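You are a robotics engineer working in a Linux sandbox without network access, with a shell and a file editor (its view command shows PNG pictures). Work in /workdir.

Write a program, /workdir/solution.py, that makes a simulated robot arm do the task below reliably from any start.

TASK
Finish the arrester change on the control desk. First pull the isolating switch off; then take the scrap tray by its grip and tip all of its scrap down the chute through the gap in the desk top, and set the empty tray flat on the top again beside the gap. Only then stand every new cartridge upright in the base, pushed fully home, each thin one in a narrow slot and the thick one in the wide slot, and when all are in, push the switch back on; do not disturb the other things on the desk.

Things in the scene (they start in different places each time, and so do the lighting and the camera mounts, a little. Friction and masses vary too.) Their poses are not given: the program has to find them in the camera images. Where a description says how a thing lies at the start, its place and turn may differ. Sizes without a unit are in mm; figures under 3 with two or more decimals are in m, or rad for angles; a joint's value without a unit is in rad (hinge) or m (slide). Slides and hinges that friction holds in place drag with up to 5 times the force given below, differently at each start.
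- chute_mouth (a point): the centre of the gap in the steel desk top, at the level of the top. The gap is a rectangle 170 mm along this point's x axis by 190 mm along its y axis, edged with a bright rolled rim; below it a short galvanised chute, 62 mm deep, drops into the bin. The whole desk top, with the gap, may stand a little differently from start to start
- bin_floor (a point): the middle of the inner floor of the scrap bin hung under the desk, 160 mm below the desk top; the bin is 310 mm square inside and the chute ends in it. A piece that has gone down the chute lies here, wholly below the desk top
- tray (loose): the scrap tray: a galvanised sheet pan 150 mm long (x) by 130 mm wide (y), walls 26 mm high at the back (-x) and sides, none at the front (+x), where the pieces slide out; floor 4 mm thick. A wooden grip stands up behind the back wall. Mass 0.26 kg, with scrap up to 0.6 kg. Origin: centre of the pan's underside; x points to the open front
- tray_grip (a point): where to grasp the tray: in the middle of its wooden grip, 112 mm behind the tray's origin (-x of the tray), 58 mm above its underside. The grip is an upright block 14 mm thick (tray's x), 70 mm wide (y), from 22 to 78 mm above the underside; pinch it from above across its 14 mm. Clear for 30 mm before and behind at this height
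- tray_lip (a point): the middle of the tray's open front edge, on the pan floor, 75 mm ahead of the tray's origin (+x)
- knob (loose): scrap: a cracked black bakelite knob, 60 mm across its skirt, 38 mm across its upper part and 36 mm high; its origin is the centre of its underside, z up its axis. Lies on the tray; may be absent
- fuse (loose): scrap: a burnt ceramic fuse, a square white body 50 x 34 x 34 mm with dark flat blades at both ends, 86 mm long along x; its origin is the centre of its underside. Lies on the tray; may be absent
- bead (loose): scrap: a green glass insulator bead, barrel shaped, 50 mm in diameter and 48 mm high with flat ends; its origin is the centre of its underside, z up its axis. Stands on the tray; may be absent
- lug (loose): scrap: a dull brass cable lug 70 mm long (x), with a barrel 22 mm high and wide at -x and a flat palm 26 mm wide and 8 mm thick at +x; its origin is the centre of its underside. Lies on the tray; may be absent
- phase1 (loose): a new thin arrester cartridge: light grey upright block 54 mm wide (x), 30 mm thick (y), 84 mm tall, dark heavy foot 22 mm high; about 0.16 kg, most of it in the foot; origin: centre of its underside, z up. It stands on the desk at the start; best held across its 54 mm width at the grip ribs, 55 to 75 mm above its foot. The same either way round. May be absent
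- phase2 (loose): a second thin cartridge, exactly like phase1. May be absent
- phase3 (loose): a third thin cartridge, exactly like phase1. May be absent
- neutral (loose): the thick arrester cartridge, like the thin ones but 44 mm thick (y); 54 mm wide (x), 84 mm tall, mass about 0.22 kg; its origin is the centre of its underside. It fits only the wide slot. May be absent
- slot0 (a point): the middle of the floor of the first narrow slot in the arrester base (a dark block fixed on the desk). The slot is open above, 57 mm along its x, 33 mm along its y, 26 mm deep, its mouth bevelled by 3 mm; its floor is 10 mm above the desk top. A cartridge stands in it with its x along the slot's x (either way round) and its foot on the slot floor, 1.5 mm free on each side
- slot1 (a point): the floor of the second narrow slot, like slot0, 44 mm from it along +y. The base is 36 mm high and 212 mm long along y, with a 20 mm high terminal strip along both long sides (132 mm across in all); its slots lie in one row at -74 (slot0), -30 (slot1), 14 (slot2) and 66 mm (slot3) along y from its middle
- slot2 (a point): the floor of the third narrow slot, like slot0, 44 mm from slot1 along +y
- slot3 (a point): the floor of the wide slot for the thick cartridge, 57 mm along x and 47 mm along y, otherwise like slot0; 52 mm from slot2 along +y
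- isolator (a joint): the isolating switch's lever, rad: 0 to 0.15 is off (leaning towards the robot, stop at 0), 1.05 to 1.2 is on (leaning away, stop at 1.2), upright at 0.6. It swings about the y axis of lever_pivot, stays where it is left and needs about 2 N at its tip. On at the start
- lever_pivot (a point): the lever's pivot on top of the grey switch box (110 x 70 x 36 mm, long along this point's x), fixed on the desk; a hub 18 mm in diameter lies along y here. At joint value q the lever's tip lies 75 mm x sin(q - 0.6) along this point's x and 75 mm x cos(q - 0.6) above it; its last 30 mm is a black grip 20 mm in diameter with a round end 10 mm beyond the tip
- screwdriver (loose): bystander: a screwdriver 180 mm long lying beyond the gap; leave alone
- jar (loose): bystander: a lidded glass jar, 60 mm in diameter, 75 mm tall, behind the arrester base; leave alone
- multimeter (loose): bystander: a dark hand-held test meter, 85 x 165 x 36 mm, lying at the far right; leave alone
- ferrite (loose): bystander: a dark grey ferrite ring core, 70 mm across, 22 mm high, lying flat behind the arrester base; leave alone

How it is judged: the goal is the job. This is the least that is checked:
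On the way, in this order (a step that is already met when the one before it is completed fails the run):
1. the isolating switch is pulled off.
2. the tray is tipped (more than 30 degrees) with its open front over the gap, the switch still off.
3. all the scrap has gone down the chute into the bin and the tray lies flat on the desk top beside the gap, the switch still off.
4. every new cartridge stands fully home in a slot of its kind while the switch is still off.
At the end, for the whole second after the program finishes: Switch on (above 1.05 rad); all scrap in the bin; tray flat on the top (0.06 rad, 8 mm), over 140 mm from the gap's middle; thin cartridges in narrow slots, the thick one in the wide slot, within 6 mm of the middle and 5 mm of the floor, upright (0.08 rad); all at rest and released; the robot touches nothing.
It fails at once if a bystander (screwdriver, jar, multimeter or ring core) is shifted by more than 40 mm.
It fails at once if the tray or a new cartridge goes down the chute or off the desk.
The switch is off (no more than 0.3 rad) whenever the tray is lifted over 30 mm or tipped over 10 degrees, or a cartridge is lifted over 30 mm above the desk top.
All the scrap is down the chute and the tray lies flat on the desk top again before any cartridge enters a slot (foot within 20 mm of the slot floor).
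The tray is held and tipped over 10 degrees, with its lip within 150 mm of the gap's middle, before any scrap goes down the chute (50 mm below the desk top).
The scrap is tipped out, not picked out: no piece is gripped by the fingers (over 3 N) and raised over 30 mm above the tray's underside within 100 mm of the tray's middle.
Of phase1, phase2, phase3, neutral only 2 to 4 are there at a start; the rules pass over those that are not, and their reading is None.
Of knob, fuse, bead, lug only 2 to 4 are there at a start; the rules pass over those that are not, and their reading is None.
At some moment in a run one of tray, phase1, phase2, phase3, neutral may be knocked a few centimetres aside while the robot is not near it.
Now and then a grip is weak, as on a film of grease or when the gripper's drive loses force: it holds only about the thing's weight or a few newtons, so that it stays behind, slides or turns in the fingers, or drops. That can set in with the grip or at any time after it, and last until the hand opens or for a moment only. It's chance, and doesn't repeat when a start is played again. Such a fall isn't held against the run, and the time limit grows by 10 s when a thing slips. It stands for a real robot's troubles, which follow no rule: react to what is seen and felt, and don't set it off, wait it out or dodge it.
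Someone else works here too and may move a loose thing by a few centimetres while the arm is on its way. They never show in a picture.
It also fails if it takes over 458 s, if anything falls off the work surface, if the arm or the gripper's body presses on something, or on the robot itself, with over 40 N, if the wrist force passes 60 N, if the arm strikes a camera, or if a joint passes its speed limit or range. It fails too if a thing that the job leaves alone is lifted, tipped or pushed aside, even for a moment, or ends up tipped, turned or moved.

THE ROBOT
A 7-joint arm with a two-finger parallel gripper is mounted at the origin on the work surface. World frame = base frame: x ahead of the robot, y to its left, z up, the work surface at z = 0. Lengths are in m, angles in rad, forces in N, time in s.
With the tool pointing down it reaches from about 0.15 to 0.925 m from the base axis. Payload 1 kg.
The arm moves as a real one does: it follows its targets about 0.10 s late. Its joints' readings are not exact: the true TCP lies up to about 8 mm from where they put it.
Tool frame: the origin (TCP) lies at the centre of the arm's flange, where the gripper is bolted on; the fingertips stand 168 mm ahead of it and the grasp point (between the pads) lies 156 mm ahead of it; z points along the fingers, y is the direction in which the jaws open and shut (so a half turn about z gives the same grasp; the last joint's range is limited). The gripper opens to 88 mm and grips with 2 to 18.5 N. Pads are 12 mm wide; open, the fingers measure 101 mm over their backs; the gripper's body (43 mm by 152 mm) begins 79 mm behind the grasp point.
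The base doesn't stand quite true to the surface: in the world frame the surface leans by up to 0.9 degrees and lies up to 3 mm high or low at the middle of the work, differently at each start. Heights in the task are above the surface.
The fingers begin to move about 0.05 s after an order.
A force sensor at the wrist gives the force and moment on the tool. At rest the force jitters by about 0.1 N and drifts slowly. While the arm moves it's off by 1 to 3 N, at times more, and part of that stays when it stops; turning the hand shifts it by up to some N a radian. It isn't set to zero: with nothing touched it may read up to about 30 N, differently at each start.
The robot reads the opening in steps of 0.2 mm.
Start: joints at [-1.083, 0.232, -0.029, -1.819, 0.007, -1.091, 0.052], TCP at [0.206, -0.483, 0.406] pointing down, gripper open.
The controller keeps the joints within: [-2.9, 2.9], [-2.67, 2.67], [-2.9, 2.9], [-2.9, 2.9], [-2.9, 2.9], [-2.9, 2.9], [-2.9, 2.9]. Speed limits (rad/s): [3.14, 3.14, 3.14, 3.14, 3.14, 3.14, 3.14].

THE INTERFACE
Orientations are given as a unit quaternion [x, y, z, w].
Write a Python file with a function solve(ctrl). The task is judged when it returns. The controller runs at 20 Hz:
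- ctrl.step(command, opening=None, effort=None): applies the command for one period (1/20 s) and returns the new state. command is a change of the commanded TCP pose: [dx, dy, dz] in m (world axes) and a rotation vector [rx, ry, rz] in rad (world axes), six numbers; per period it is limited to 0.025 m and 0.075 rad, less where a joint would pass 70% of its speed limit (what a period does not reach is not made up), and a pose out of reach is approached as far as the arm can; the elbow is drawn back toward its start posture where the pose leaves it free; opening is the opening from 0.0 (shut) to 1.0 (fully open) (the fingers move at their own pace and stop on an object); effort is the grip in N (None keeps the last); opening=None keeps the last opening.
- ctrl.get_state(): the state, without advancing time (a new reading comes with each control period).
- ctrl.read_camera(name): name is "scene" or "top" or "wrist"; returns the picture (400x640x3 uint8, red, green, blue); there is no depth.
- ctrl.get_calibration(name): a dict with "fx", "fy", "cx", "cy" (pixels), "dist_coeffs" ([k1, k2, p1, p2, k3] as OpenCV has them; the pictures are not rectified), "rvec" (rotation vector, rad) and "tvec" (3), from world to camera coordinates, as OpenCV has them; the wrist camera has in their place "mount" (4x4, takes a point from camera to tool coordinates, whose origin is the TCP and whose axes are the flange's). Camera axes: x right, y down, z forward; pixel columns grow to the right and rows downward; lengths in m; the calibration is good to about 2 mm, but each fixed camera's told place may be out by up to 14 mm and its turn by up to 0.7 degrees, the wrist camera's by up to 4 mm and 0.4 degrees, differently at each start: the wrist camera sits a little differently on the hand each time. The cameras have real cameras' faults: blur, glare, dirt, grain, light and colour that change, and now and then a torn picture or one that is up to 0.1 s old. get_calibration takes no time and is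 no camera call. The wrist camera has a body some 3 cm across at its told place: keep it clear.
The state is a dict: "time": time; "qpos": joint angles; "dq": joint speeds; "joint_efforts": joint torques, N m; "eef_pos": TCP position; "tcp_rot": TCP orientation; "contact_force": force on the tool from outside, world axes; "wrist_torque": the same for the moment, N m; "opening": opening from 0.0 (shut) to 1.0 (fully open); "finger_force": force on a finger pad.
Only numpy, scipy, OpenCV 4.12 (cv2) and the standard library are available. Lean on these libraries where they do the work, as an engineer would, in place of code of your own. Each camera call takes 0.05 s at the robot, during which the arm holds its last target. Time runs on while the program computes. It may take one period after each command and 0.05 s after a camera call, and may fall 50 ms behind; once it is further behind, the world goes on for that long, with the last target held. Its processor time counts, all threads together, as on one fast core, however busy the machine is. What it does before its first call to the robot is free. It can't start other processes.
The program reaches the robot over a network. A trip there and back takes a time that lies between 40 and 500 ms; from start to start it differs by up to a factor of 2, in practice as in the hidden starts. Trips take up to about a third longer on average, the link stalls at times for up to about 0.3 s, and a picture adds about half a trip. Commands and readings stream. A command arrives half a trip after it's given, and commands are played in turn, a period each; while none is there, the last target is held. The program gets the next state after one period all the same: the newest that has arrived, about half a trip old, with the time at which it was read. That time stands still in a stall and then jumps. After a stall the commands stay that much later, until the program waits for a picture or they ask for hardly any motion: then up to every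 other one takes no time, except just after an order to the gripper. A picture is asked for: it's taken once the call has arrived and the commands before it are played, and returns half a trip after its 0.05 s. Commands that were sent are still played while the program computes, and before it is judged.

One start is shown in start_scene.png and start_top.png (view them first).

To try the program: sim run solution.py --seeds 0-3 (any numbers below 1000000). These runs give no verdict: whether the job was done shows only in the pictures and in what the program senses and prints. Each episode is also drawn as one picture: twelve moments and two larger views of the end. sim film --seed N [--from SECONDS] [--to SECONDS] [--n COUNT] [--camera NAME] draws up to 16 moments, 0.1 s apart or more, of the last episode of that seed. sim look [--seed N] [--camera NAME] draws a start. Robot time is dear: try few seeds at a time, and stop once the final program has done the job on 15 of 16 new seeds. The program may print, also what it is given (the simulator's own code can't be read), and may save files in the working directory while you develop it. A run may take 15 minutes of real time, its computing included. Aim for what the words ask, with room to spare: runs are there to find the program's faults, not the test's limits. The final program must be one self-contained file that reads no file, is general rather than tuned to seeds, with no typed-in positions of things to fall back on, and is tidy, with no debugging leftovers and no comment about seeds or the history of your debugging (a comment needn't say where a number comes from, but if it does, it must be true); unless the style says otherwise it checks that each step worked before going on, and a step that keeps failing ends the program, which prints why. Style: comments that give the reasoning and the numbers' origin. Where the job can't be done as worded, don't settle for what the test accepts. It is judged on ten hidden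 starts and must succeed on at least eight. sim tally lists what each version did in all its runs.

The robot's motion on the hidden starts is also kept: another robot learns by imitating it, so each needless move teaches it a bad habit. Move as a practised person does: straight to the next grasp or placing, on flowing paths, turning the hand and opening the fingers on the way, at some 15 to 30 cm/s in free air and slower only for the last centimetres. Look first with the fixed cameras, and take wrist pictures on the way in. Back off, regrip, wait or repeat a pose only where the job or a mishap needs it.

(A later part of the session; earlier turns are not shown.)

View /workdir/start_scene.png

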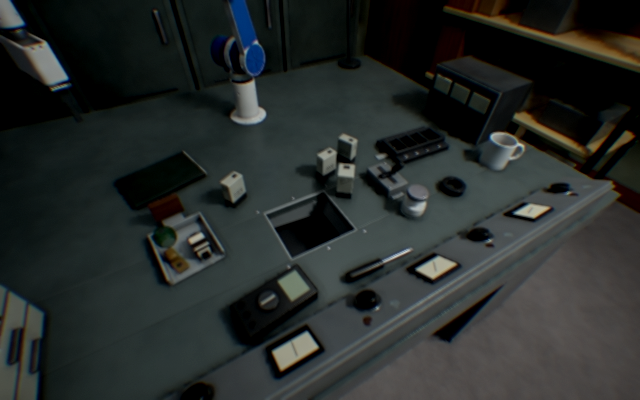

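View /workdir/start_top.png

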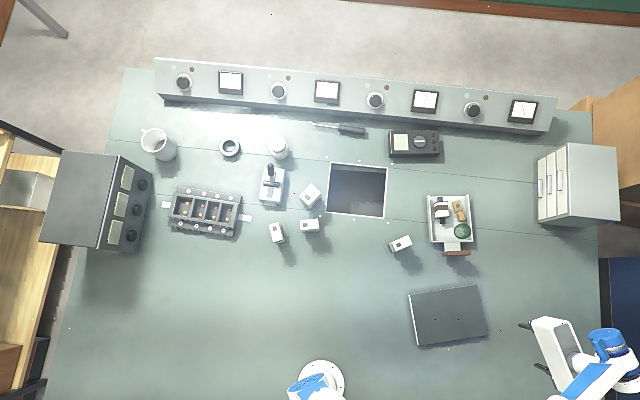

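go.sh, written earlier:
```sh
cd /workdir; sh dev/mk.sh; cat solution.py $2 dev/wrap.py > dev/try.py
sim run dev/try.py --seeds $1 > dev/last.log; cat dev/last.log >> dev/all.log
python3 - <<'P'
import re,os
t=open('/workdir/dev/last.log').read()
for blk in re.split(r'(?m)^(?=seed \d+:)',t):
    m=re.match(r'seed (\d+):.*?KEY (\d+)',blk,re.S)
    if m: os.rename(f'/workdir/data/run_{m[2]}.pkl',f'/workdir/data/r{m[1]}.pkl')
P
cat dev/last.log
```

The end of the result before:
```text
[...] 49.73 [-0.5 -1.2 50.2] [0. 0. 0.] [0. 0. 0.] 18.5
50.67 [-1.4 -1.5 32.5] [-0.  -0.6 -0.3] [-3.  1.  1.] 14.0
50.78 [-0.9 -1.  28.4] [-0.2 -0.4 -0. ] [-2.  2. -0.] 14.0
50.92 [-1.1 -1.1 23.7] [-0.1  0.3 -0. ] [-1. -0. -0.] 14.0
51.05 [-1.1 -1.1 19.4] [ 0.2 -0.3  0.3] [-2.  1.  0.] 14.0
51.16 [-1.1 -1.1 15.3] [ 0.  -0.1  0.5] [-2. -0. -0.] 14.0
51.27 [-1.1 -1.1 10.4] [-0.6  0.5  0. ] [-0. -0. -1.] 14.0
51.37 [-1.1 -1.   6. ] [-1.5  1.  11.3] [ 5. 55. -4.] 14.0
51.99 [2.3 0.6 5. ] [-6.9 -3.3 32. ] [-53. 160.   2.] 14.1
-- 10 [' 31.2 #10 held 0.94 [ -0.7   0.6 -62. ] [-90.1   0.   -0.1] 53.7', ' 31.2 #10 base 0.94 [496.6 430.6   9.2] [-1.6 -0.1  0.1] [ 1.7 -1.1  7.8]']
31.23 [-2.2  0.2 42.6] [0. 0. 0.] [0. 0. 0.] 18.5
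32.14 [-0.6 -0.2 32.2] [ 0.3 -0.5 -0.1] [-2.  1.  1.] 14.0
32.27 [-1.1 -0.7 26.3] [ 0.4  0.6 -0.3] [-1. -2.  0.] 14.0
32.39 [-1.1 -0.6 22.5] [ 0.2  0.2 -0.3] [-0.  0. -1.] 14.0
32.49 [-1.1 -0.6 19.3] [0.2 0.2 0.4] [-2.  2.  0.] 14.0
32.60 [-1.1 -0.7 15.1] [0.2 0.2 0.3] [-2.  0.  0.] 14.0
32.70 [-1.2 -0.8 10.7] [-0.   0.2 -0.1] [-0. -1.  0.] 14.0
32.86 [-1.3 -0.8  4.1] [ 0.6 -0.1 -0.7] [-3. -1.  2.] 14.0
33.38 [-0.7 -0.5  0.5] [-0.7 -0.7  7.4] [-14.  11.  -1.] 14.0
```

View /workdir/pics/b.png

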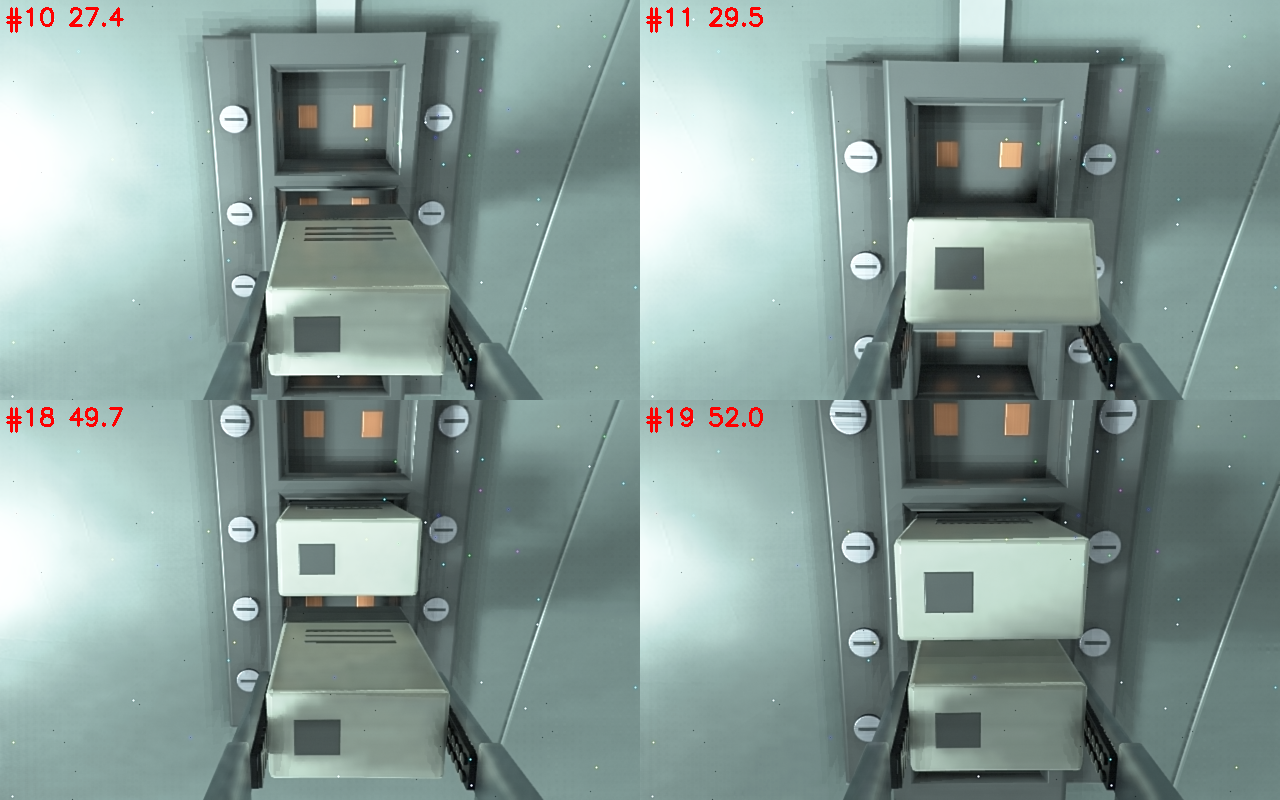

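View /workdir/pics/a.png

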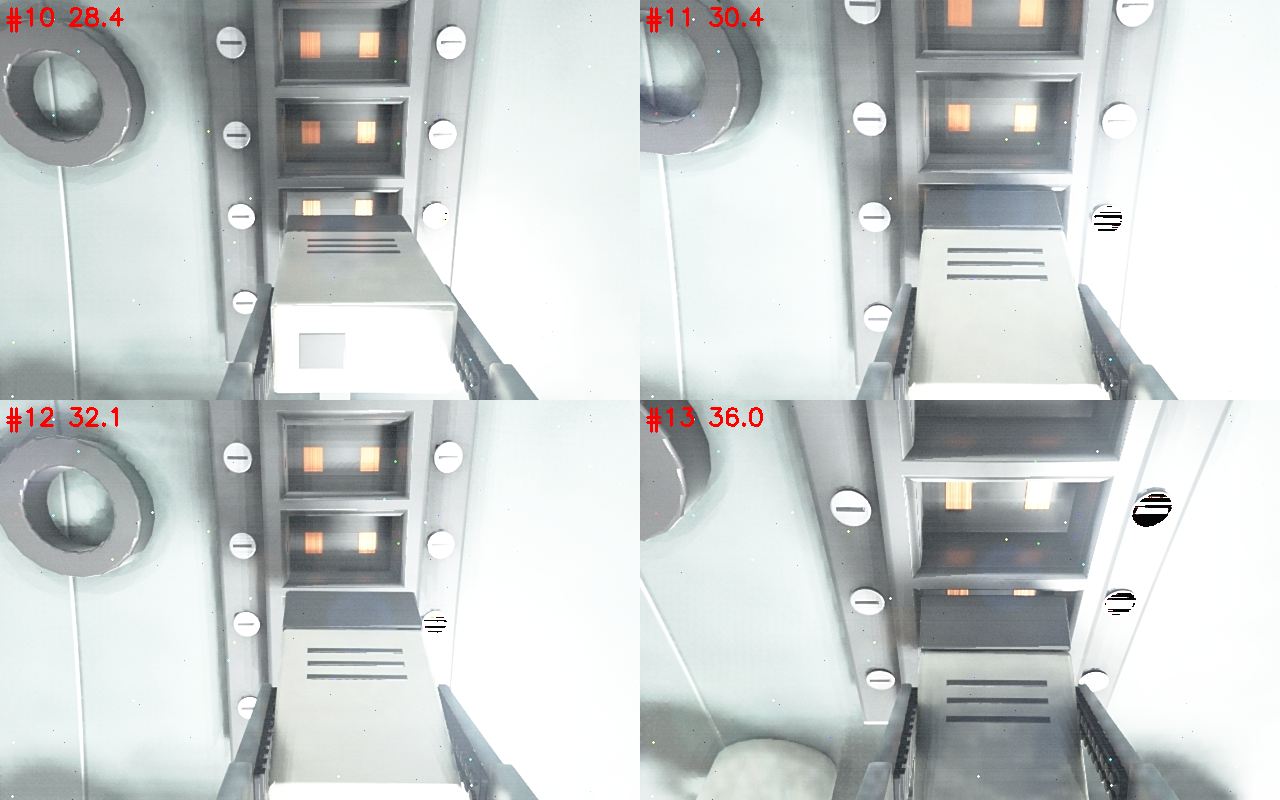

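```bash
cd /workdir; cat > dev/t7.py <<'E'
from off import *
from t5 import calib,wv
import re
solution.log=lambda *a:None
num=lambda l:[float(x) for x in re.findall(r'-?\d+\.\d*',l[l.index('['):])]
def cases(seeds):
  for s in seeds:
    r=run(s); cam=calib(r); th=30
    for l in r['log']:
        if ' held ' in l:
            i=int(l.split('#')[1].split()[0]); nx=[x for x in r['log'] if f' #{i+1} seated' in x]; bl=[x for x in r['log'] if f' #{i} base' in x]
            if not nx or abs(num(l)[5])>3: continue
            h=P(*num(l)[:6]); b=P(*num(bl[0])[:6]); v,a=wv(r,i,cam); v2,a2=wv(r,i+1,cam)
            p=(inv(b)@a2.hand@h)[:3,3]*1e3; th=44 if p[1]>55 else 30; F=a2.force[2]-a.force[2]
            yield s,i,th,h,b,v,a,v2,a2,F
def variants(t):
    win=rectangle(12.8,0,84,14,.405*t,DARKER); top=rectangle(0,0,83.3,52.6,t-1.4,LIGHTER); foot=[];vent=[];side=[];ends=[]
    for s in(-1,1):
        foot+=panel(s*Y,X,t/2,25,.2,23.2,DARKER,skip=(1,3)); vent+=panel(s*Y,X,t/2,15,32,46.8,DARKER,skip=(1,3)); side+=panel(s*Y,X,t/2-.7,26.3,23,80,EITHER,skip=(0,2))
    return dict(wide=Model(win+[top[0],top[2]]+foot+vent,spacing=2),side=Model(win+side+foot+vent,spacing=2),win=Model(win*3+foot+vent,spacing=2))
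if __name__=='__main__':
  for s,i,th,h,b,v,a,v2,a2,F in cases([1,3,4,5,6,0]):
    hz=(inv(b)@a2.hand)[2,3]*1e3-10; out=f'{s} #{i} t{th} F{F:5.1f} true-z {-hz:6.1f} logged {h[2,3]*1e3:6.1f} x {h[0,3]*1e3:4.1f}|'
    for n,m in variants(th).items():
        T=a.hand@h
        for k in range(2): T=refine(v,m,T,np.array([.02,.004,.005,.002,.004,.01]),(4,2,2)).pose
        H=inv(a.hand)@T; out+=f' {n} z {H[2,3]*1e3:6.1f} x {H[0,3]*1e3:4.1f} y {H[1,3]*1e3:4.1f} p {np.degrees(np.arcsin(H[0,2])):4.1f} |'
    print(out)
E
python3 dev/t7.py
```

```text
1 #10 t30 F  7.2 true-z  -62.5 logged  -62.7 x -0.5| wide z  -63.0 x -0.5 y  0.8 p  0.2 | side z  -63.0 x -0.5 y  0.9 p  0.2 | win z  -63.2 x -0.5 y  0.9 p  0.1 |
1 #16 t30 F  5.2 true-z  -61.2 logged  -62.1 x  0.1| wide z  -62.7 x  0.2 y  0.8 p  0.1 | side z  -62.2 x  0.3 y  0.8 p  0.3 | win z  -63.1 x  0.2 y  0.8 p -0.1 |
1 #22 t44 F 11.8 true-z  -61.2 logged  -60.1 x  0.2| wide z  -60.6 x  0.5 y  0.4 p  1.1 | side z  -61.6 x  0.3 y  0.8 p  0.8 | win z  -60.6 x  0.5 y -0.6 p  1.1 |
1 #26 t30 F  7.1 true-z  -60.3 logged  -60.8 x  0.9| wide z  -62.6 x  0.7 y -0.2 p  0.0 | side z  -61.4 x  0.9 y  0.6 p  0.5 | win z  -63.5 x  0.4 y -0.2 p -0.2 |
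3 #10 t30 F 14.1 true-z  -66.0 logged  -62.4 x -0.4| wide z  -62.3 x -0.5 y  0.8 p  0.6 | side z  -62.8 x -0.6 y -0.2 p  0.4 | win z  -63.9 x -0.8 y -0.6 p  0.0 |
3 #16 t30 F  3.3 true-z  -63.7 logged  -64.7 x  0.7| wide z  -64.5 x  1.2 y -0.2 p -0.7 | side z  -64.5 x  1.2 y -0.8 p -0.8 | win z  -64.8 x  1.2 y -0.2 p -0.8 |
3 #20 t44 F  5.6 true-z  -61.2 logged  -62.1 x  0.2| wide z  -62.2 x  0.5 y  0.6 p -0.2 | side z  -63.3 x  0.3 y -0.3 p -0.5 | win z  -62.2 x  0.4 y -0.5 p -0.2 |
3 #24 t30 F  7.3 true-z  -62.5 logged  -62.3 x -0.0| wide z  -62.6 x -0.2 y  0.4 p  0.5 | side z  -62.6 x -0.2 y  0.2 p  0.5 | win z  -61.4 x  0.1 y  0.7 p  0.8 |
4 #10 t30 F 20.4 true-z  -68.9 logged  -60.9 x  0.4| wide z  -60.7 x  0.3 y  0.5 p  0.8 | side z  -60.2 x  0.5 y  0.5 p  0.9 | win z  -62.9 x -0.2 y -0.5 p  0.3 |
4 #14 t30 F 23.5 true-z  -39.1 logged  -37.8 x  4.7| wide z  -37.4 x  5.4 y  0.5 p -0.0 | side z  -36.9 x  5.6 y  0.7 p  0.1 | win z  -45.0 x  2.9 y  0.7 p -0.6 |
4 #18 t30 F 32.0 true-z  -66.2 logged  -61.2 x -0.9| wide z  -61.1 x -0.9 y  0.6 p  0.7 | side z  -60.7 x -0.7 y  0.5 p  0.8 | win z  -63.3 x -1.4 y -0.5 p  0.2 |
5 #10 t30 F  7.4 true-z  -62.5 logged  -62.0 x -0.7| wide z  -61.1 x -0.4 y  0.6 p  0.1 | side z  -62.0 x -0.6 y  0.6 p -0.1 | win z  -59.9 x -0.1 y  1.5 p  0.4 |
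5 #14 t30 F  4.9 true-z  -61.5 logged  -62.2 x -0.6| wide z  -63.4 x -0.8 y -0.2 p -0.3 | side z  -63.0 x -0.7 y -0.1 p -0.2 | win z  -63.1 x -0.7 y -0.3 p -0.2 |
5 #18 t44 F  9.1 true-z  -61.9 logged  -60.9 x  0.3| wide z  -60.8 x  0.5 y  0.5 p -0.3 | side z  -61.1 x  0.5 y  0.5 p -0.4 | win z  -60.4 x  0.5 y -0.5 p -0.1 |
5 #22 t30 F  1.2 true-z  -61.0 logged  -62.3 x  0.1| wide z  -61.8 x  0.5 y  0.5 p -0.0 | side z  -62.0 x  0.3 y  0.9 p  0.1 | win z  -63.8 x  0.1 y -0.6 p -0.6 |
6 #10 t44 F 10.5 true-z  -62.3 logged  -60.7 x  1.2| wide z  -60.6 x  1.1 y  0.4 p  0.8 | side z  -62.3 x  0.8 y  0.6 p  0.3 | win z  -60.8 x  1.1 y  1.1 p  0.8 |
6 #14 t30 F  2.2 true-z  -60.9 logged  -62.3 x  1.4| wide z  -63.4 x  1.5 y -0.6 p -0.9 | side z  -62.6 x  1.5 y -0.1 p -0.5 | win z  -62.5 x  1.5 y -0.6 p -0.5 |
6 #18 t30 F  7.1 true-z  -60.8 logged  -61.4 x -1.4| wide z  -62.7 x -1.8 y  1.0 p  0.3 | side z  -60.8 x -1.2 y  0.5 p  0.8 | win z  -62.5 x -1.7 y  1.0 p  0.4 |
6 #22 t30 F  8.8 true-z  -61.9 logged  -61.3 x -1.0| wide z  -63.0 x -1.5 y  0.7 p  0.1 | side z  -60.6 x -0.8 y  0.6 p  0.6 | win z  -63.6 x -1.6 y  0.5 p -0.2 |
0 #10 t30 F 16.7 true-z  -70.4 logged  -62.1 x -1.4| wide z  -62.4 x -1.5 y  0.2 p  1.0 | side z  -62.3 x -1.6 y  0.6 p  1.0 | win z  -64.6 x -2.1 y -0.7 p  0.4 |
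```

```bash
cd /workdir; cat > dev/t8.py <<'E'
from t7 import *
r=run(4); cam=calib(r); b=P(414.2,321.4,6.4,8.9)
for i in (10,11,14,15,18,19):
    v,a=wv(r,i,cam); bl=list(v.blocked); v.blocked+=[(a.hand,block(0,0,-66,22,48,58))]+([(b,block(0,14,0,95,56,32))] if i>15 else [])
    m=refine(v,BASE,b,np.array([.01,.01,.03,.01,.01,.005]),(8,4,2,2)); print(i,'base',round(m.score,2),show(m.pose),'hand',show(inv(b)@a.hand)); v.blocked=bl
    if i>15:
        n=refine(v,CARTRIDGE[30],b@P(0,14,10,180),np.array([.005,.005,.03,.003,.003,.01]),(8,4,2,2)); print('  nb',round(n.score,2),show(inv(m.pose)@n.pose))
E
python3 dev/t8.py; sim film --seed 4 --from 51.2 --to 53 --n 9 --camera wrist; python3 dev/plot.py 4 51.2 53 1
```

```text
10 base 0.81 [414.9 321.3   7.3] [ 8.9 -0.2  0. ] hand [  3.8  15.2 119.6] [89.5 -0.  -0. ]
11 base 0.88 [414.3 322.    7.7] [ 8.9 -0.3  0. ] hand [ 2.5 27.2 79.4] [90.7 -1.9 -0.8]
14 base 0.86 [414.2 321.2   6.9] [ 8.7 -0.1 -0. ] hand [ -0.8   8.1 113.8] [ 90.1 -33.3  -0.1]
15 base 0.85 [414.3 321.9   7.5] [ 8.9 -0.2 -0. ] hand [-0.4  7.4 49.1] [90.  -1.1 -0.1]
18 base 0.79 [414.2 321.4   6.5] [ 8.8 -0.1  0.1] hand [  0.1 -30.3 121.4] [90.1 -0.   0. ]
  nb 0.93 [-1.  13.9 12.7] [-179.4   -0.1    0.1]
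19 base 0.86 [414.5 321.9   7.4] [ 8.9 -0.3 -0.1] hand [  2.4 -29.6  76.2] [90.  -1.  -0.5]
  nb 0.87 [-1.1 13.6 11.3] [-179.5   -0.3   -0.1]
picture: /workdir/pics/part_2_4.png
51.23 [418.4 290.6  90. ] [98.9 -0.8 -0.1] F [ 1.7  1.1 -1.8] M [ 3.8 -4.5 -9.7] op 53.7 ff 14.0 
51.27 [418.4 290.6  88. ] [98.9 -0.8 -0.1] F [ 1.4  1.4 -1.3] M [  4.9  -4.3 -10.1] op 53.7 ff 14.0 
51.32 [418.4 290.6  85.6] [98.9 -0.8 -0.1] F [ 1.3  1.1 -1.2] M [ 4.2 -2.2 -9. ] op 53.7 ff 14.0 
51.37 [418.4 290.7  83.6] [98.9 -0.8 -0.1] F [ 0.5  1.9 10. ] M [ 10.2  51.3 -12.6] op 53.7 ff 14.0 
52.03 [421.1 292.5  82.6] [98.9 -1.  -0.5] F [-4.6 -2.5 30.8] M [-47.2 154.8  -7.2] op 54.0 ff 14.1 ORDER 0.84
52.08 [421.1 292.6  82.6] [98.9 -1.  -0.6] F [-4.6 -2.4 30.6] M [-47.  155.7  -5.3] op 54.0 ff 14.1 
52.13 [421.1 292.5  82.6] [98.9 -1.  -0.6] F [-4.6 -2.4 30.6] M [-46.7 154.3  -6.7] op 54.0 ff 14.1 
52.18 [421.1 292.5  82.6] [98.9 -1.  -0.5] F [-4.6 -2.3 30.7] M [-46.7 155.4  -7.3] op 54.0 ff 14.1 
52.22 [421.1 292.5  82.6] [98.9 -1.  -0.5] F [-4.6 -2.5 30.7] M [-47.1 154.6  -6.5] op 54.0 ff 14.1 
52.25 [421.1 292.5  82.6] [98.9 -1.  -0.5] F [-4.7 -2.5 30.6] M [-46.9 155.2  -7.3] op 54.0 ff 14.1 
52.30 [421.1 292.5  82.6] [98.9 -1.  -0.5] F [-4.5 -2.5 30.7] M [-47.9 154.9  -6. ] op 54.0 ff 14.1 
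52.38 [421.1 292.6  82.5] [98.9 -1.  -0.6] F [-1.7 -0.6  9.7] M [-13.5  85.1  -9.8] op 54.0 ff 3.3 
52.43 [420.6 292.4  79.7] [98.9 -1.  -0.5] F [1.8 0.5 0.2] M [ 3.1 -2.7 -8.9] op 58.9 ff 0.0 
52.46 [419.6 291.8  78.4] [98.9 -1.  -0.4] F [ 1.   0.6 -0.5] M [ 2.4 -1.3 -8.9] op 62.6 ff 0.0 
52.51 [418.7 290.9  76.8] [98.9 -0.9 -0.2] F [ 1.5  0.9 -0.3] M [ 2.5 -2.3 -8.8] op 69.8 ff 0.0 
52.58 [418.3 290.5  76.2] [98.9 -0.8 -0.1] F [1.6 0.9 0. ] M [  4.3  -4.1 -10. ] op 73.0 ff 0.0 
52.62 [417.5 289.9  76.4] [98.9 -0.7  0.1] F [ 1.4  0.4 -0.5] M [ 4.1 -2.5 -9. ] op 73.7 ff 0.0 ORDER 0.57
52.67 [416.7 289.2  77.9] [98.9 -0.7  0.2] F [ 1.7  0.4 -1. ] M [ 3.8 -2.1 -8.8] op 73.9 ff 0.0 
52.73 [416.5 289.   81.7] [98.9 -0.6  0.3] F [ 1.3  0.6 -1.1] M [ 3.9 -2.  -9.1] op 73.9 ff 0.0 
52.77 [416.7 289.2  86.5] [98.9 -0.6  0.2] F [ 1.2  0.5 -0.7] M [  3.2  -1.3 -10.1] op 73.9 ff 0.0 
52.82 [417.2 289.5  94. ] [98.9 -0.7  0.2] F [ 2.   0.7 -0.8] M [ 4.1 -2.1 -9.1] op 73.9 ff 0.0 
52.88 [418.  289.7 105.2] [99.1 -0.7  0.1] F [ 2.3  1.  -0.4] M [ 3.3 -3.9 -8.8] op 73.9 ff 0.0 
52.93 [419.  289.6 113.5] [99.5 -0.8  0. ] F [ 1.5  0.8 -0.1] M [ 6.1  0.1 -9.7] op 73.9 ff 0.0 
52.96 [419.9 289.1 117.5] [99.8 -0.8 -0. ] F [0.9 1.  0.3] M [ 6.2 -0.3 -9.2] op 73.9 ff 0.0
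```

```bash
cd /workdir; cat > dev/t9.py <<'E'
from t7 import *
r=run(4); cam=calib(r); ims=[]
for i,h in ((18,P(-.9,.6,-61.2,90,0,.8)),(19,P(-.9,.6,-61.2,90,0,.8))):
    v,a=wv(r,i,cam); im=big(v,5); draw(im,v,CARTRIDGE[30],a.hand@h,5); ims.append(im[950:1950,1250:2300])
save('a',np.hstack(ims))
E
python3 dev/t9.py
```

View /workdir/pics/a.png

View /workdir/pics/part_2_4.png

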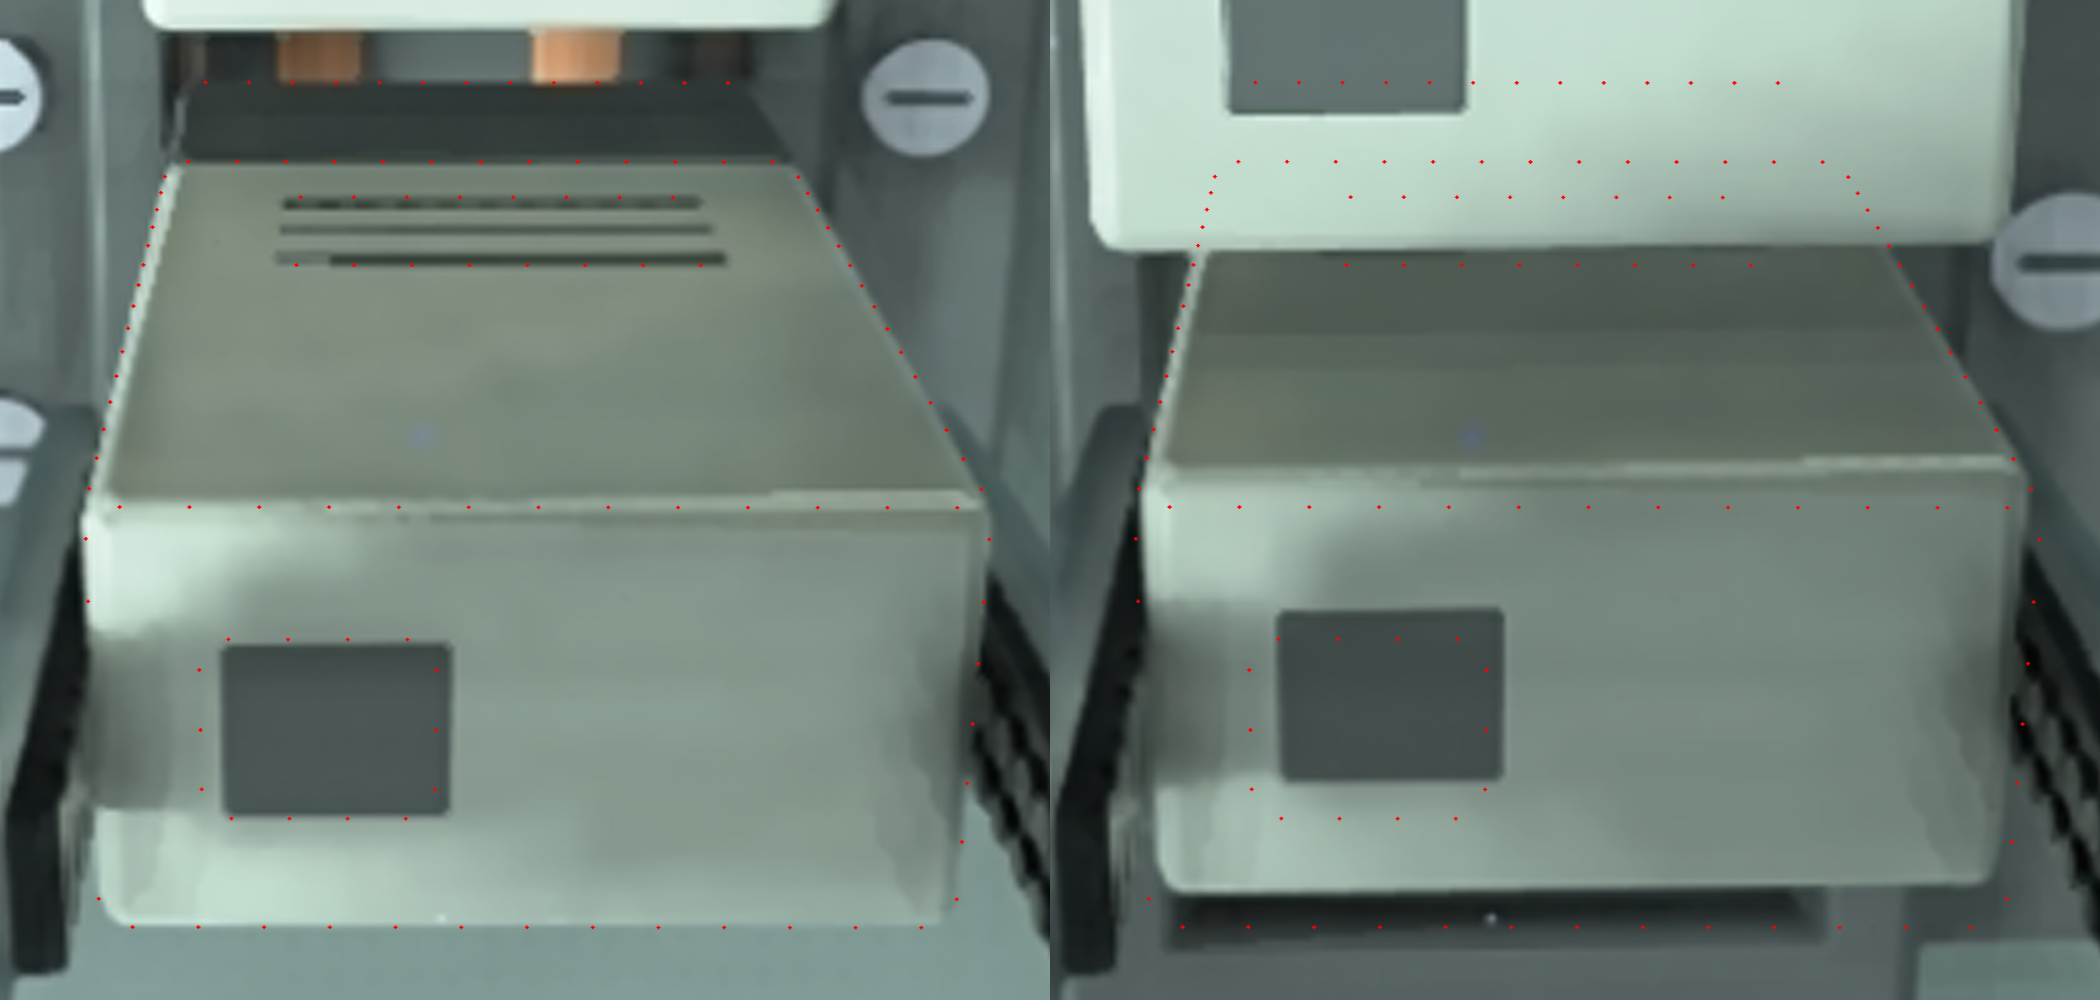

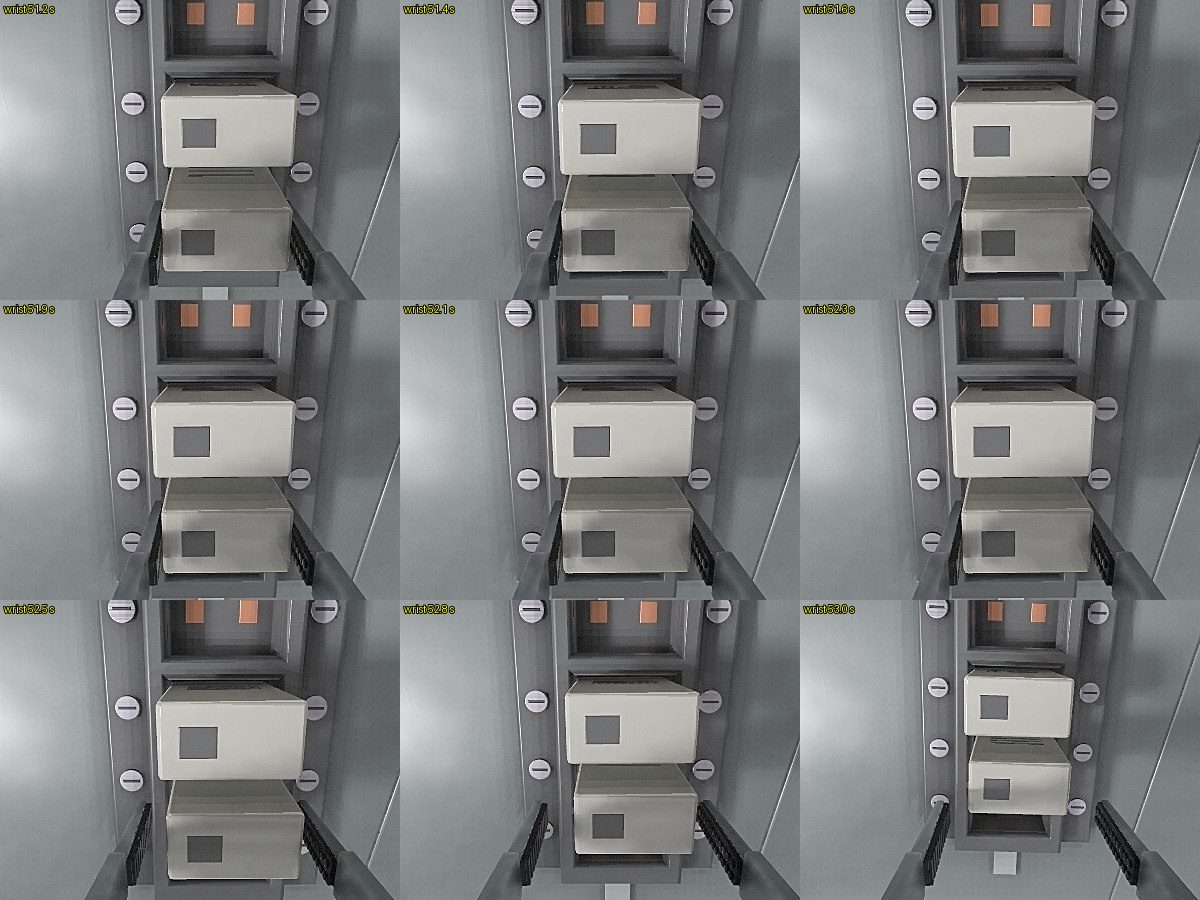

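```bash
cd /workdir; wc -l src/*.py; cat src/a_head.py src/b_models.py src/c_vision.py
```

```bash
cd /workdir; cat src/d_arm.py src/e_desk.py
```

```bash
cd /workdir; cat src/f_paths.py; head -c 22000 src/g_job.py
```

```bash
cd /workdir; tail -c +22001 src/g_job.py; cat dev/wrap.py dev/go.sh dev/ins.py dev/plot.py dev/show.py
```

```text
   72 src/a_head.py
  147 src/b_models.py
  216 src/c_vision.py
  167 src/d_arm.py
  174 src/e_desk.py
   71 src/f_paths.py
  541 src/g_job.py
 1388 total
"""Arrester change: switch off, tip the scrap tray, seat the cartridges, switch on.

Things are found by matching wire-frame models to the edges in the pictures: roughly
with the fixed cameras, then exactly with the wrist camera just before the hand comes in.
Lengths are in m, except in the models, which are drawn in mm like the task's figures.
"""
import itertools
from collections import namedtuple

import cv2
import numpy as np
from scipy import ndimage
from scipy.optimize import least_squares
from scipy.spatial.transform import Rotation

cv2.setNumThreads(1)

MM = 1e-3
X, Y, Z = np.eye(3)


class Failure(Exception):
    """A step that cannot be made to work; the message says why."""


class Mishap(Exception):
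    """Something went wrong that trying again can put right."""


# ------------------------------------------------------------------------------ poses

def pose(x=0.0, y=0.0, z=0.0, yaw=0.0):
    """The 4x4 pose of something standing upright."""
    c, s = np.cos(yaw), np.sin(yaw)
    return np.array([[c, -s, 0, x], [s, c, 0, y], [0, 0, 1, z], [0, 0, 0, 1]], float)


def rigid(rotvec, shift=(0, 0, 0)):
    T = np.eye(4)
    T[:3, :3] = cv2.Rodrigues(np.asarray(rotvec, float))[0]
    T[:3, 3] = shift
    return T


def pointing(direction, origin):
    """A pose whose z axis lies along the direction."""
    return rigid(Rotation.align_vectors([direction], [Z])[0].as_rotvec(), origin)


def apply(T, points):
    return np.asarray(points) @ T[:3, :3].T + T[:3, 3]


def yaw_of(T):
    return np.arctan2(T[1, 0], T[0, 0])


def lean_of(T):
    return np.arccos(np.clip(T[2, 2], -1, 1))


def wrap(angle, period=2 * np.pi):
    return (angle + period / 2) % period - period / 2


def apart(A, B):
    """Distance between two poses, seen from above."""
    return np.linalg.norm(A[:2, 3] - B[:2, 3])


inv = np.linalg.inv


# ----------------------------------------------------------------------------- models
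# Main sizes are the task's; markings (screws, contacts, windows, rims) were measured
# in wrist pictures. An edge's contrast says how its inside compares with its outside.

LIGHTER, DARKER, EITHER = 1, -1, 0
GREY, RED = 0, 1                      # the picture channel in which an edge shows

Edge = namedtuple("Edge", "start end inward contrast channel face")


def outline(corners, contrast, channel=GREY, face=Z, skip=()):
    """The edges of a flat convex polygon that is seen from the side `face` points to."""
    corners = np.array(corners, float) * MM
    edges = []
    for i, (a, b) in enumerate(zip(corners, np.roll(corners, -1, axis=0))):
        inward = np.cross(face, b - a)
        inward *= np.sign(inward @ (corners.mean(0) - a)) / np.linalg.norm(inward)
        if i not in skip:
            edges.append(Edge(a, b, inward, contrast, channel, face))
    return edges


def rectangle(x, y, z, dx, dy, contrast, channel=GREY, skip=()):
    """A level rectangle; its sides in turn face +x, +y, -x, -y."""
    corners = [(x + i * dx / 2, y + j * dy / 2, z) for i, j in ((1, -1), (1, 1), (-1, 1), (-1, -1))]
    return outline(corners, contrast, channel, skip=skip)


def panel(face, across, depth, half, z0, z1, contrast, skip=()):
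    """An upright rectangle on a side of a thing; its sides in turn are bottom, side, top, side."""
    corners = [face * depth + across * half * i + Z * z for i, z in ((-1, z0), (1, z0), (1, z1), (-1, z1))]
    return outline(corners, contrast, face=face, skip=skip)


def disc(x, y, z, radius, contrast, sides=8):
    turn = np.arange(sides) * 2 * np.pi / sides
    radius = radius / np.cos(np.pi / sides)         # the sides' middles lie on the circle
    return outline(np.c_[x + radius * np.cos(turn), y + radius * np.sin(turn), np.full(sides, z)], contrast)


def block(x, y, z0, z1, dx, dy):
    """A solid box as its lowest and highest corner."""
    return np.array([[x - dx / 2, y - dy / 2, z0], [x + dx / 2, y + dy / 2, z1]]) * MM


def corners_of(box):
    return np.array(list(itertools.product(*box.T)))


class Model:
    """Points along a thing's edges, and the boxes that make up its bulk."""

    def __init__(self, edges, blocks=(), spacing=6):
        rows = []
        for e in edges:
            length = np.linalg.norm(e.end - e.start)
            n = max(1, round(length / (spacing * MM)))
            rows += [(e.start + (e.end - e.start) * (i + 0.5) / n, (e.end - e.start) / length,
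                      e.inward * (e.contrast or 1), e.contrast != EITHER, e.channel, e.face)
                     for i in range(n)]
        self.points, self.along, self.uphill, self.signed, self.channel, self.face = map(np.array, zip(*rows))
        self.blocks = list(blocks)


SLOT_Y = (-74, -30, 14, 66)
SLOT_FLOOR, BASE_TOP = 10 * MM, 36 * MM
WIDE_SLOT = 3


def base_model():
    edges = rectangle(0, 0, 35, 80, 212, EITHER, skip=(0, 2)) + rectangle(0, 0, 20, 131, 212, DARKER, skip=(1, 3))
    for slot, y in enumerate(SLOT_Y):
        edges += rectangle(0, y, 34, 62.2, 52.2 if slot == WIDE_SLOT else 38.2, DARKER)     # the bevelled mouth
        for side in (-1, 1):
            edges += disc(side * 53, y, 22, 6.8, LIGHTER, sides=12)                         # terminal screw
            edges += rectangle(side * 15, y, 10.6, 9.8, 11.7, LIGHTER, RED)                 # copper contact
    for side in (-1, 1):
        edges += rectangle(0, side * 135, 6, 20, 30, LIGHTER, skip=(1, 3))                  # mounting rail
    walls = [block(side * 34.5, 0, 0, 33.5, 11, 212) for side in (-1, 1)]
    walls += [block(0, y, 0, 33.5, 80, dy) for y, dy in ((-98.5, 15), (-52, 11), (-8, 11), (36.5, 12), (98, 16))]
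    return Model(edges, walls)


PIVOT_HEIGHT, LEVER_LENGTH = 36 * MM, 75 * MM
LEVER_OFF, LEVER_UPRIGHT, LEVER_ON = 0.0, 0.6, 1.2


def lever_tip(angle):
    """The middle of the lever's round end, in the switch box's frame."""
    return LEVER_LENGTH * (X * np.sin(angle - LEVER_UPRIGHT) + Z * np.cos(angle - LEVER_UPRIGHT)) + PIVOT_HEIGHT * Z


def switch_model():
    edges = rectangle(0, 0, 34.5, 108, 69, EITHER) + rectangle(0, 0, 37, 18, 50, DARKER)    # box and hub
    edges += rectangle(-27, 0, 36, 33, 16.3, DARKER, skip=(0,)) + rectangle(27, 0, 36, 33, 16.3, DARKER, skip=(2,))
    for side in (-1, 1):
        edges += disc(side * 46.8, -side * 26.6, 38, 3.8, LIGHTER, sides=4)                 # lid screw
    return Model(edges, spacing=5)


GRIP_X, LIP_X = -112 * MM, 75 * MM


def tray_model():
    edges = (rectangle(0, 0, 26, 150, 130, LIGHTER, skip=(0,)) + rectangle(2, 0, 26, 146, 122, DARKER, skip=(0,))
             + rectangle(0, 0, 4, 150, 122, EITHER, skip=(1, 2, 3)))
    edges += 2 * rectangle(-112, 0, 77, 14, 70, LIGHTER, RED)     # counted twice: only the grip tells back from front
    return Model(edges, [block(0, 0, 0, 3, 150, 130), block(-112, 0, 22, 76, 13, 69)], spacing=8)


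WIDTH, HEIGHT = 54 * MM, 84 * MM
THIN, THICK = 30, 44


def cartridge_model(thickness, fallen=False):
    """A fallen one may show any face uppermost, so then every face has its whole outline."""
    edges = rectangle(0, 0, 83.3, 52.6, thickness - 1.4, LIGHTER)       # rounding takes 0.7 mm off each edge
    edges += rectangle(12.8, 0, 84, 14, 0.405 * thickness, DARKER)      # window
    for side in (-1, 1):
        for face, across, depth, half in ((side * Y, X, thickness / 2, 27), (side * X, Y, 27, thickness / 2)):
            body, foot = (face, across, depth - 0.7, half - 0.7, 23, 83), (face, across, depth, half - 0.5, 0.2, 23.2)
            edges += panel(*body, LIGHTER, skip=(0,)) if fallen else panel(*body, EITHER, skip=(0, 2))
            edges += panel(*foot, DARKER, skip=() if fallen else (1, 3))
        edges += panel(side * Y, X, thickness / 2, 17, 32, 46.8, DARKER, skip=(1, 3))       # vents
    return Model(edges, [block(0, 0, 1, 82.5, 52, thickness - 2)], spacing=4)


def finger_model():
    """The outline of the open fingers as the wrist camera sees it, in the hand's frame."""
    edges = []
    for side in (-1, 1):
        pad = np.array([(5.5, 44, -9.8), (-5.5, 44, -9.8), (-5.5, 44, 30), (5.5, 44, 30)]) * (1, side, 1)
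        back = np.array([(6, 46.8, -11), (6, 49.6, -11), (6, 50.5, 30), (6, 46.8, 30)]) * (1, side, 1)
        edges += outline(pad, DARKER, face=-side * Y, skip=(2, 3)) + outline(back, EITHER, face=X, skip=(2, 3))
    return Model(edges, spacing=1.5)


GAP_SIZE = np.array([170, 190]) * MM

BASE, SWITCH, TRAY, FINGERS = base_model(), switch_model(), tray_model(), finger_model()
CARTRIDGE = {thickness: cartridge_model(thickness) for thickness in (THIN, THICK)}
FALLEN_CARTRIDGE = {thickness: cartridge_model(thickness, fallen=True) for thickness in (THIN, THICK)}
GAP = Model(rectangle(0, 0, 0, 168, 188, DARKER) + rectangle(0, 0, 0, 180, 200, LIGHTER), spacing=10)
BALL = Model(disc(0, 0, 0, 10, DARKER, sides=24))
METER = Model(rectangle(0, 0, 35, 85, 165, DARKER) + rectangle(0, 44, 36, 56, 44, LIGHTER), spacing=8)


# ----------------------------------------------------------------------------- vision

Match = namedtuple("Match", "pose score")


def best_of(matches):
    return max(matches, key=lambda m: m.score)


def slopes(image):
    """An image's gradient, and the slope below which an edge cannot be told from grain."""
    slope = cv2.merge([cv2.Sobel(image, cv2.CV_32F, *order, scale=1 / 8) for order in ((1, 0), (0, 1))])
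    return slope, max(0.014, 2.5 * np.median(np.linalg.norm(slope[::3, ::3], axis=2)))


class View:
    """One picture, undistorted, and the camera's pose when it was taken."""

    def __init__(self, picture, calibration, camera_pose):
        c = calibration
        self.K = np.array([[c["fx"], 0, c["cx"]], [0, c["fy"], c["cy"]], [0, 0, 1]])
        self.camera = camera_pose
        self.blocked = []             # (pose, box) of things that hide what lies behind them
        self.picture = cv2.undistort(picture, self.K, np.asarray(c["dist_coeffs"], float))
        red, green, blue = cv2.split(self.picture.astype(np.float32))
        grey = 0.35 * red + 0.45 * green + 0.2 * blue

        def tone(value):
            """Stretches shadows and highlights, so that contrast depends little on the exposure."""
            return np.log((value + 16) / (275 - value))

        self.channels = [tone(grey), cv2.GaussianBlur(tone(red) - tone((green + blue) / 2), (0, 0), 0.7)]
        # The tone curve would shift a blurred edge, so edges are placed with its local slope alone.
        small = cv2.resize(grey, None, fx=0.25, fy=0.25, interpolation=cv2.INTER_AREA)
        light = cv2.resize(cv2.GaussianBlur(small, (0, 0), 3), grey.shape[::-1])
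        even = (grey - light) * (1 / (light + 16) + 1 / (275 - light)) + tone(light)
        self.slopes = [slopes(cv2.GaussianBlur(c, (0, 0), 0.7)) for c in (even, self.channels[RED])]

    def project(self, points):
        seen = apply(inv(self.camera), points) @ self.K.T
        return seen[:, :2] / seen[:, 2:]

    def overhead(self, image, corner, shape, cell, height):
        """A level plane as a map: rows run along world x from `corner`, columns along y."""
        plane = np.array([[0, cell, corner[0]], [cell, 0, corner[1]], [0, 0, height], [0, 0, 1]])
        middle = plane[:3] @ (shape[1] / 2, shape[0] / 2, 1)
        pixels_per_cell = cell * self.K[0, 0] / np.linalg.norm(middle - self.camera[:3, 3])
        source = cv2.GaussianBlur(image, (0, 0), max(0.5, 0.5 * pixels_per_cell))
        return cv2.warpPerspective(source, self.K @ inv(self.camera)[:3] @ plane, shape[::-1],
                                   flags=cv2.INTER_LINEAR | cv2.WARP_INVERSE_MAP, borderMode=cv2.BORDER_REPLICATE)

    def hidden(self, points, boxes=()):
        """Which points lie outside the picture, or behind a known thing or one of the (pose, box) pairs."""
        u, v = self.project(points).T
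        height, width = self.picture.shape[:2]
        hidden = (u < 12) | (v < 10) | (u > width - 13) | (v > height - 11)
        for T, box in [*self.blocked, *boxes]:
            origin = apply(inv(T), points)
            ray = apply(inv(T), self.camera[:3, 3]) - origin + 1e-9
            crossings = (box[:, None] - origin) / ray
            enter, leave = crossings.min(0).max(1), crossings.max(0).min(1)
            hidden |= (enter < leave) & (leave > 0.01) & (enter < 1)
        return hidden

    def facing(self, model, T):
        sight = self.camera[:3, 3] - apply(T, model.points)
        return np.sum(model.face @ T[:3, :3].T * sight, axis=1) > 0.15 * np.linalg.norm(sight, axis=1)

    def edges(self, model, T):
        """The model's visible points: their indices, pixels and uphill normals in the picture."""
        points = apply(T, model.points)
        index = np.flatnonzero(self.facing(model, T) & ~self.hidden(points, [(T, b) for b in model.blocks]))
        pixels = self.project(points[index])
        along, uphill = (self.project(points[index] + MM * way[index] @ T[:3, :3].T) - pixels
                         for way in (model.along, model.uphill))
        return index, pixels, normal_to(along, uphill)

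    def profiles(self, model, index, pixels, normals, offsets):
        """Edge strength and sureness (0 to 1) at the given offsets along each normal."""
        spots = (pixels[:, None] + offsets[:, None] * normals[:, None]).astype(np.float32)
        strength, sureness = np.zeros((2, len(index), len(offsets)))
        for channel, (slope, noise) in enumerate(self.slopes):
            rows = model.channel[index] == channel
            if rows.any():
                g = cv2.remap(slope, spots[rows], None, cv2.INTER_LINEAR)
                across = np.sum(g * normals[rows, None], axis=2)
                across = np.where(model.signed[index][rows, None], np.maximum(across, 0), np.abs(across))
                strength[rows] = across
                sureness[rows] = across ** 2 / (np.sum(g * g, axis=2) + noise ** 2)
        return strength, sureness

    def score(self, model, T, play=0.8):
        """The share of the model's visible outline that the picture bears out within `play` pixels."""
        index, pixels, normals = self.edges(model, T)
        if len(index) < min(30, len(model.points) / 2):
            return 0.0
        return self.profiles(model, index, pixels, normals, np.linspace(-play, play, 2 * int(play) + 3))[1].max(1).mean()


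def normal_to(along, towards):
    """Unit normals of plane directions, on the side of `towards`."""
    normals = along[:, ::-1] * (1, -1)
    sign = np.where(np.sum(normals * towards, axis=1) < 0, -1, 1)
    return normals * (sign / (np.linalg.norm(normals, axis=1) + 1e-12))[:, None]


class Search:
    """Tries a model at every place in a patch of the desk, by adding up shifted edge maps."""

    WAYS = 16                         # edge directions told apart

    def __init__(self, view, low, high, cell, desk=0.0, reach=0.16):
        self.view, self.low, self.cell, self.desk = view, np.array(low), cell, desk
        self.middle = pose(*(self.low + high) / 2, desk)
        self.shape = tuple(np.ceil((np.array(high) - low) / cell).astype(int) + 1)
        self.border = int(reach / cell) + 2
        self.maps = {}

    def agreement(self, layer, channel):
        """For each edge direction, how well (0 to 255) every cell of a 4 mm layer agrees with it."""
        if (layer, channel) not in self.maps:
            slope, noise = slopes(self.view.overhead(
                self.view.channels[channel], self.low - self.border * self.cell,
                tuple(n + 2 * self.border for n in self.shape), self.cell, self.desk + layer * 4 * MM))
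            dy, dx = cv2.split(slope)
            scale = np.sqrt(255 / (dx * dx + dy * dy + np.float32(noise ** 2)))
            dx, dy = dx * scale, dy * scale
            self.maps[layer, channel] = [
                (np.maximum(cv2.addWeighted(dx, np.cos(a), dy, np.sin(a), 0), 0) ** 2).astype(np.int16)
                for a in np.arange(self.WAYS) * 2 * np.pi / self.WAYS]
        return self.maps[layer, channel]

    def scores(self, model, attitude, sides):
        """The map of scores for one attitude. Sides look different from place to place,
        so over a large patch only the edges that face upwards are used."""
        index = np.flatnonzero(self.view.facing(model, self.middle @ attitude) if sides else model.face[:, 2] > 0.9)
        index = index[np.linspace(0, len(index) - 1, min(len(index), 100)).astype(int)]
        points = apply(attitude, model.points[index])
        sight = self.view.camera[:3, 3] - apply(self.middle, points)
        along, uphill = (way[index] @ attitude[:3, :3].T for way in (model.along, model.uphill))
        nx, ny = normal_to(*((way - sight * way[:, 2:] / sight[:, 2:])[:, :2] for way in (along, uphill))).T
        ways = np.round(np.arctan2(ny, nx) * self.WAYS / (2 * np.pi)).astype(int)
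        cells = np.round(points / (self.cell, self.cell, 4 * MM)).astype(int) + (self.border, self.border, 0)
        total = np.zeros(self.shape, np.int16)
        for (i, j, layer), way, k in zip(cells.tolist(), ways.tolist(), index):
            maps = self.agreement(layer, model.channel[k])
            for w in (way,) if model.signed[k] else (way, (way + self.WAYS // 2) % self.WAYS):
                total += maps[w][i:i + self.shape[0], j:j + self.shape[1]]
        return total * np.float32(1 / (255 * len(index)))

    def peaks(self, model, attitudes, count=1, spacing=0.03, sides=False):
        """The best-scoring poses, at least `spacing` apart."""
        best, which = np.zeros(self.shape, np.float32), np.zeros(self.shape, int)
        for k, attitude in enumerate(attitudes):
            scores = self.scores(model, attitude, sides)
            which[scores > best] = k
            np.maximum(best, scores, out=best)
        cells = np.argwhere(best == ndimage.maximum_filter(best, 2 * int(spacing / self.cell) + 1))
        cells = cells[np.argsort(-best[tuple(cells.T)])[:count]]
        return [Match(pose(*(self.low + self.cell * c), self.desk) @ attitudes[which[tuple(c)]], best[tuple(c)])
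                for c in cells]


def turns(low, high, step):
    """Upright attitudes over a range of yaws."""
    return [pose(yaw=yaw) for yaw in np.linspace(low, high, int(np.ceil((high - low) / step)) + 1)]


def edge_loss(squares):
    """Cauchy loss for the edge points; the last six terms, the pose's slack, stay quadratic."""
    loss = np.array([np.log1p(squares), 1 / (1 + squares), 0 * squares])
    loss[0, -6:], loss[1, -6:] = squares[-6:], 1
    return loss


def refine(view, model, start, slack, reaches=(8, 4, 2)):
    """Pulls the model on to the nearest edges. `slack` is how far it may be expected to
    turn about and move along its own axes; `reaches` are the search widths in pixels."""
    def moved(step):
        return start @ rigid(*np.split(step * slack, 2))

    step = np.zeros(6)
    for reach in reaches:
        index, pixels, normals = view.edges(model, moved(step))
        if len(index) < 8:
            return Match(start, 0.0)
        offsets = np.arange(-reach, reach + 0.01, 0.25)
        strength, sureness = view.profiles(model, index, pixels, normals, offsets)
        crest = strength >= ndimage.maximum_filter1d(strength, 5, axis=1)
        crest[:, [0, -1]] = False
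        pick = (crest * sureness * np.sqrt(strength) * np.exp(-0.5 * (offsets / reach) ** 2)).argmax(1)
        # Neighbouring points err together, so a sure one counts as good to 2 pixels only.
        weight = (sureness * crest)[np.arange(len(index)), pick] / 2
        jacobian = np.column_stack([
            np.sum((view.project(apply(moved(step + 0.01 * e), model.points[index])) - pixels) * normals, axis=1) / 0.01
            for e in np.eye(6)])
        A, b = np.vstack([weight[:, None] * jacobian, np.eye(6)]), np.r_[weight * offsets[pick], -step]
        step = step + least_squares(lambda d: A @ d - b, np.zeros(6), jac=lambda d: A.copy(), loss=edge_loss,
                                    f_scale=max(0.35, reach / 8), max_nfev=8).x
    return Match(moved(step), view.score(model, moved(step)))


# Slack as (turn about x, y, z in rad; shift along x, y, z in m).
FLAT = np.array([0, 0, 0.1, 0.01, 0.01, 0])                    # the height is taken as known
STANDING = np.array([0.005, 0.005, 0.1, 0.01, 0.01, 0.004])    # the desk's height and lean are a little uncertain
ANYHOW = np.array([0.2, 0.2, 0.2, 0.01, 0.01, 0.01])


def find_near(view, model, near, radius, turn, cell, slack=STANDING):
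    """The best match of an upright thing within `radius` and `turn` of the pose `near`."""
    reach = np.linalg.norm(model.points[:, :2], axis=1).max()
    search = Search(view, near[:2, 3] - radius, near[:2, 3] + radius, cell, near[2, 3], reach)
    peaks = search.peaks(model, turns(yaw_of(near) - turn, yaw_of(near) + turn, 1.7 * cell / reach), 2, 0.015)
    return best_of([refine(view, model, p.pose, slack) for p in peaks])
```

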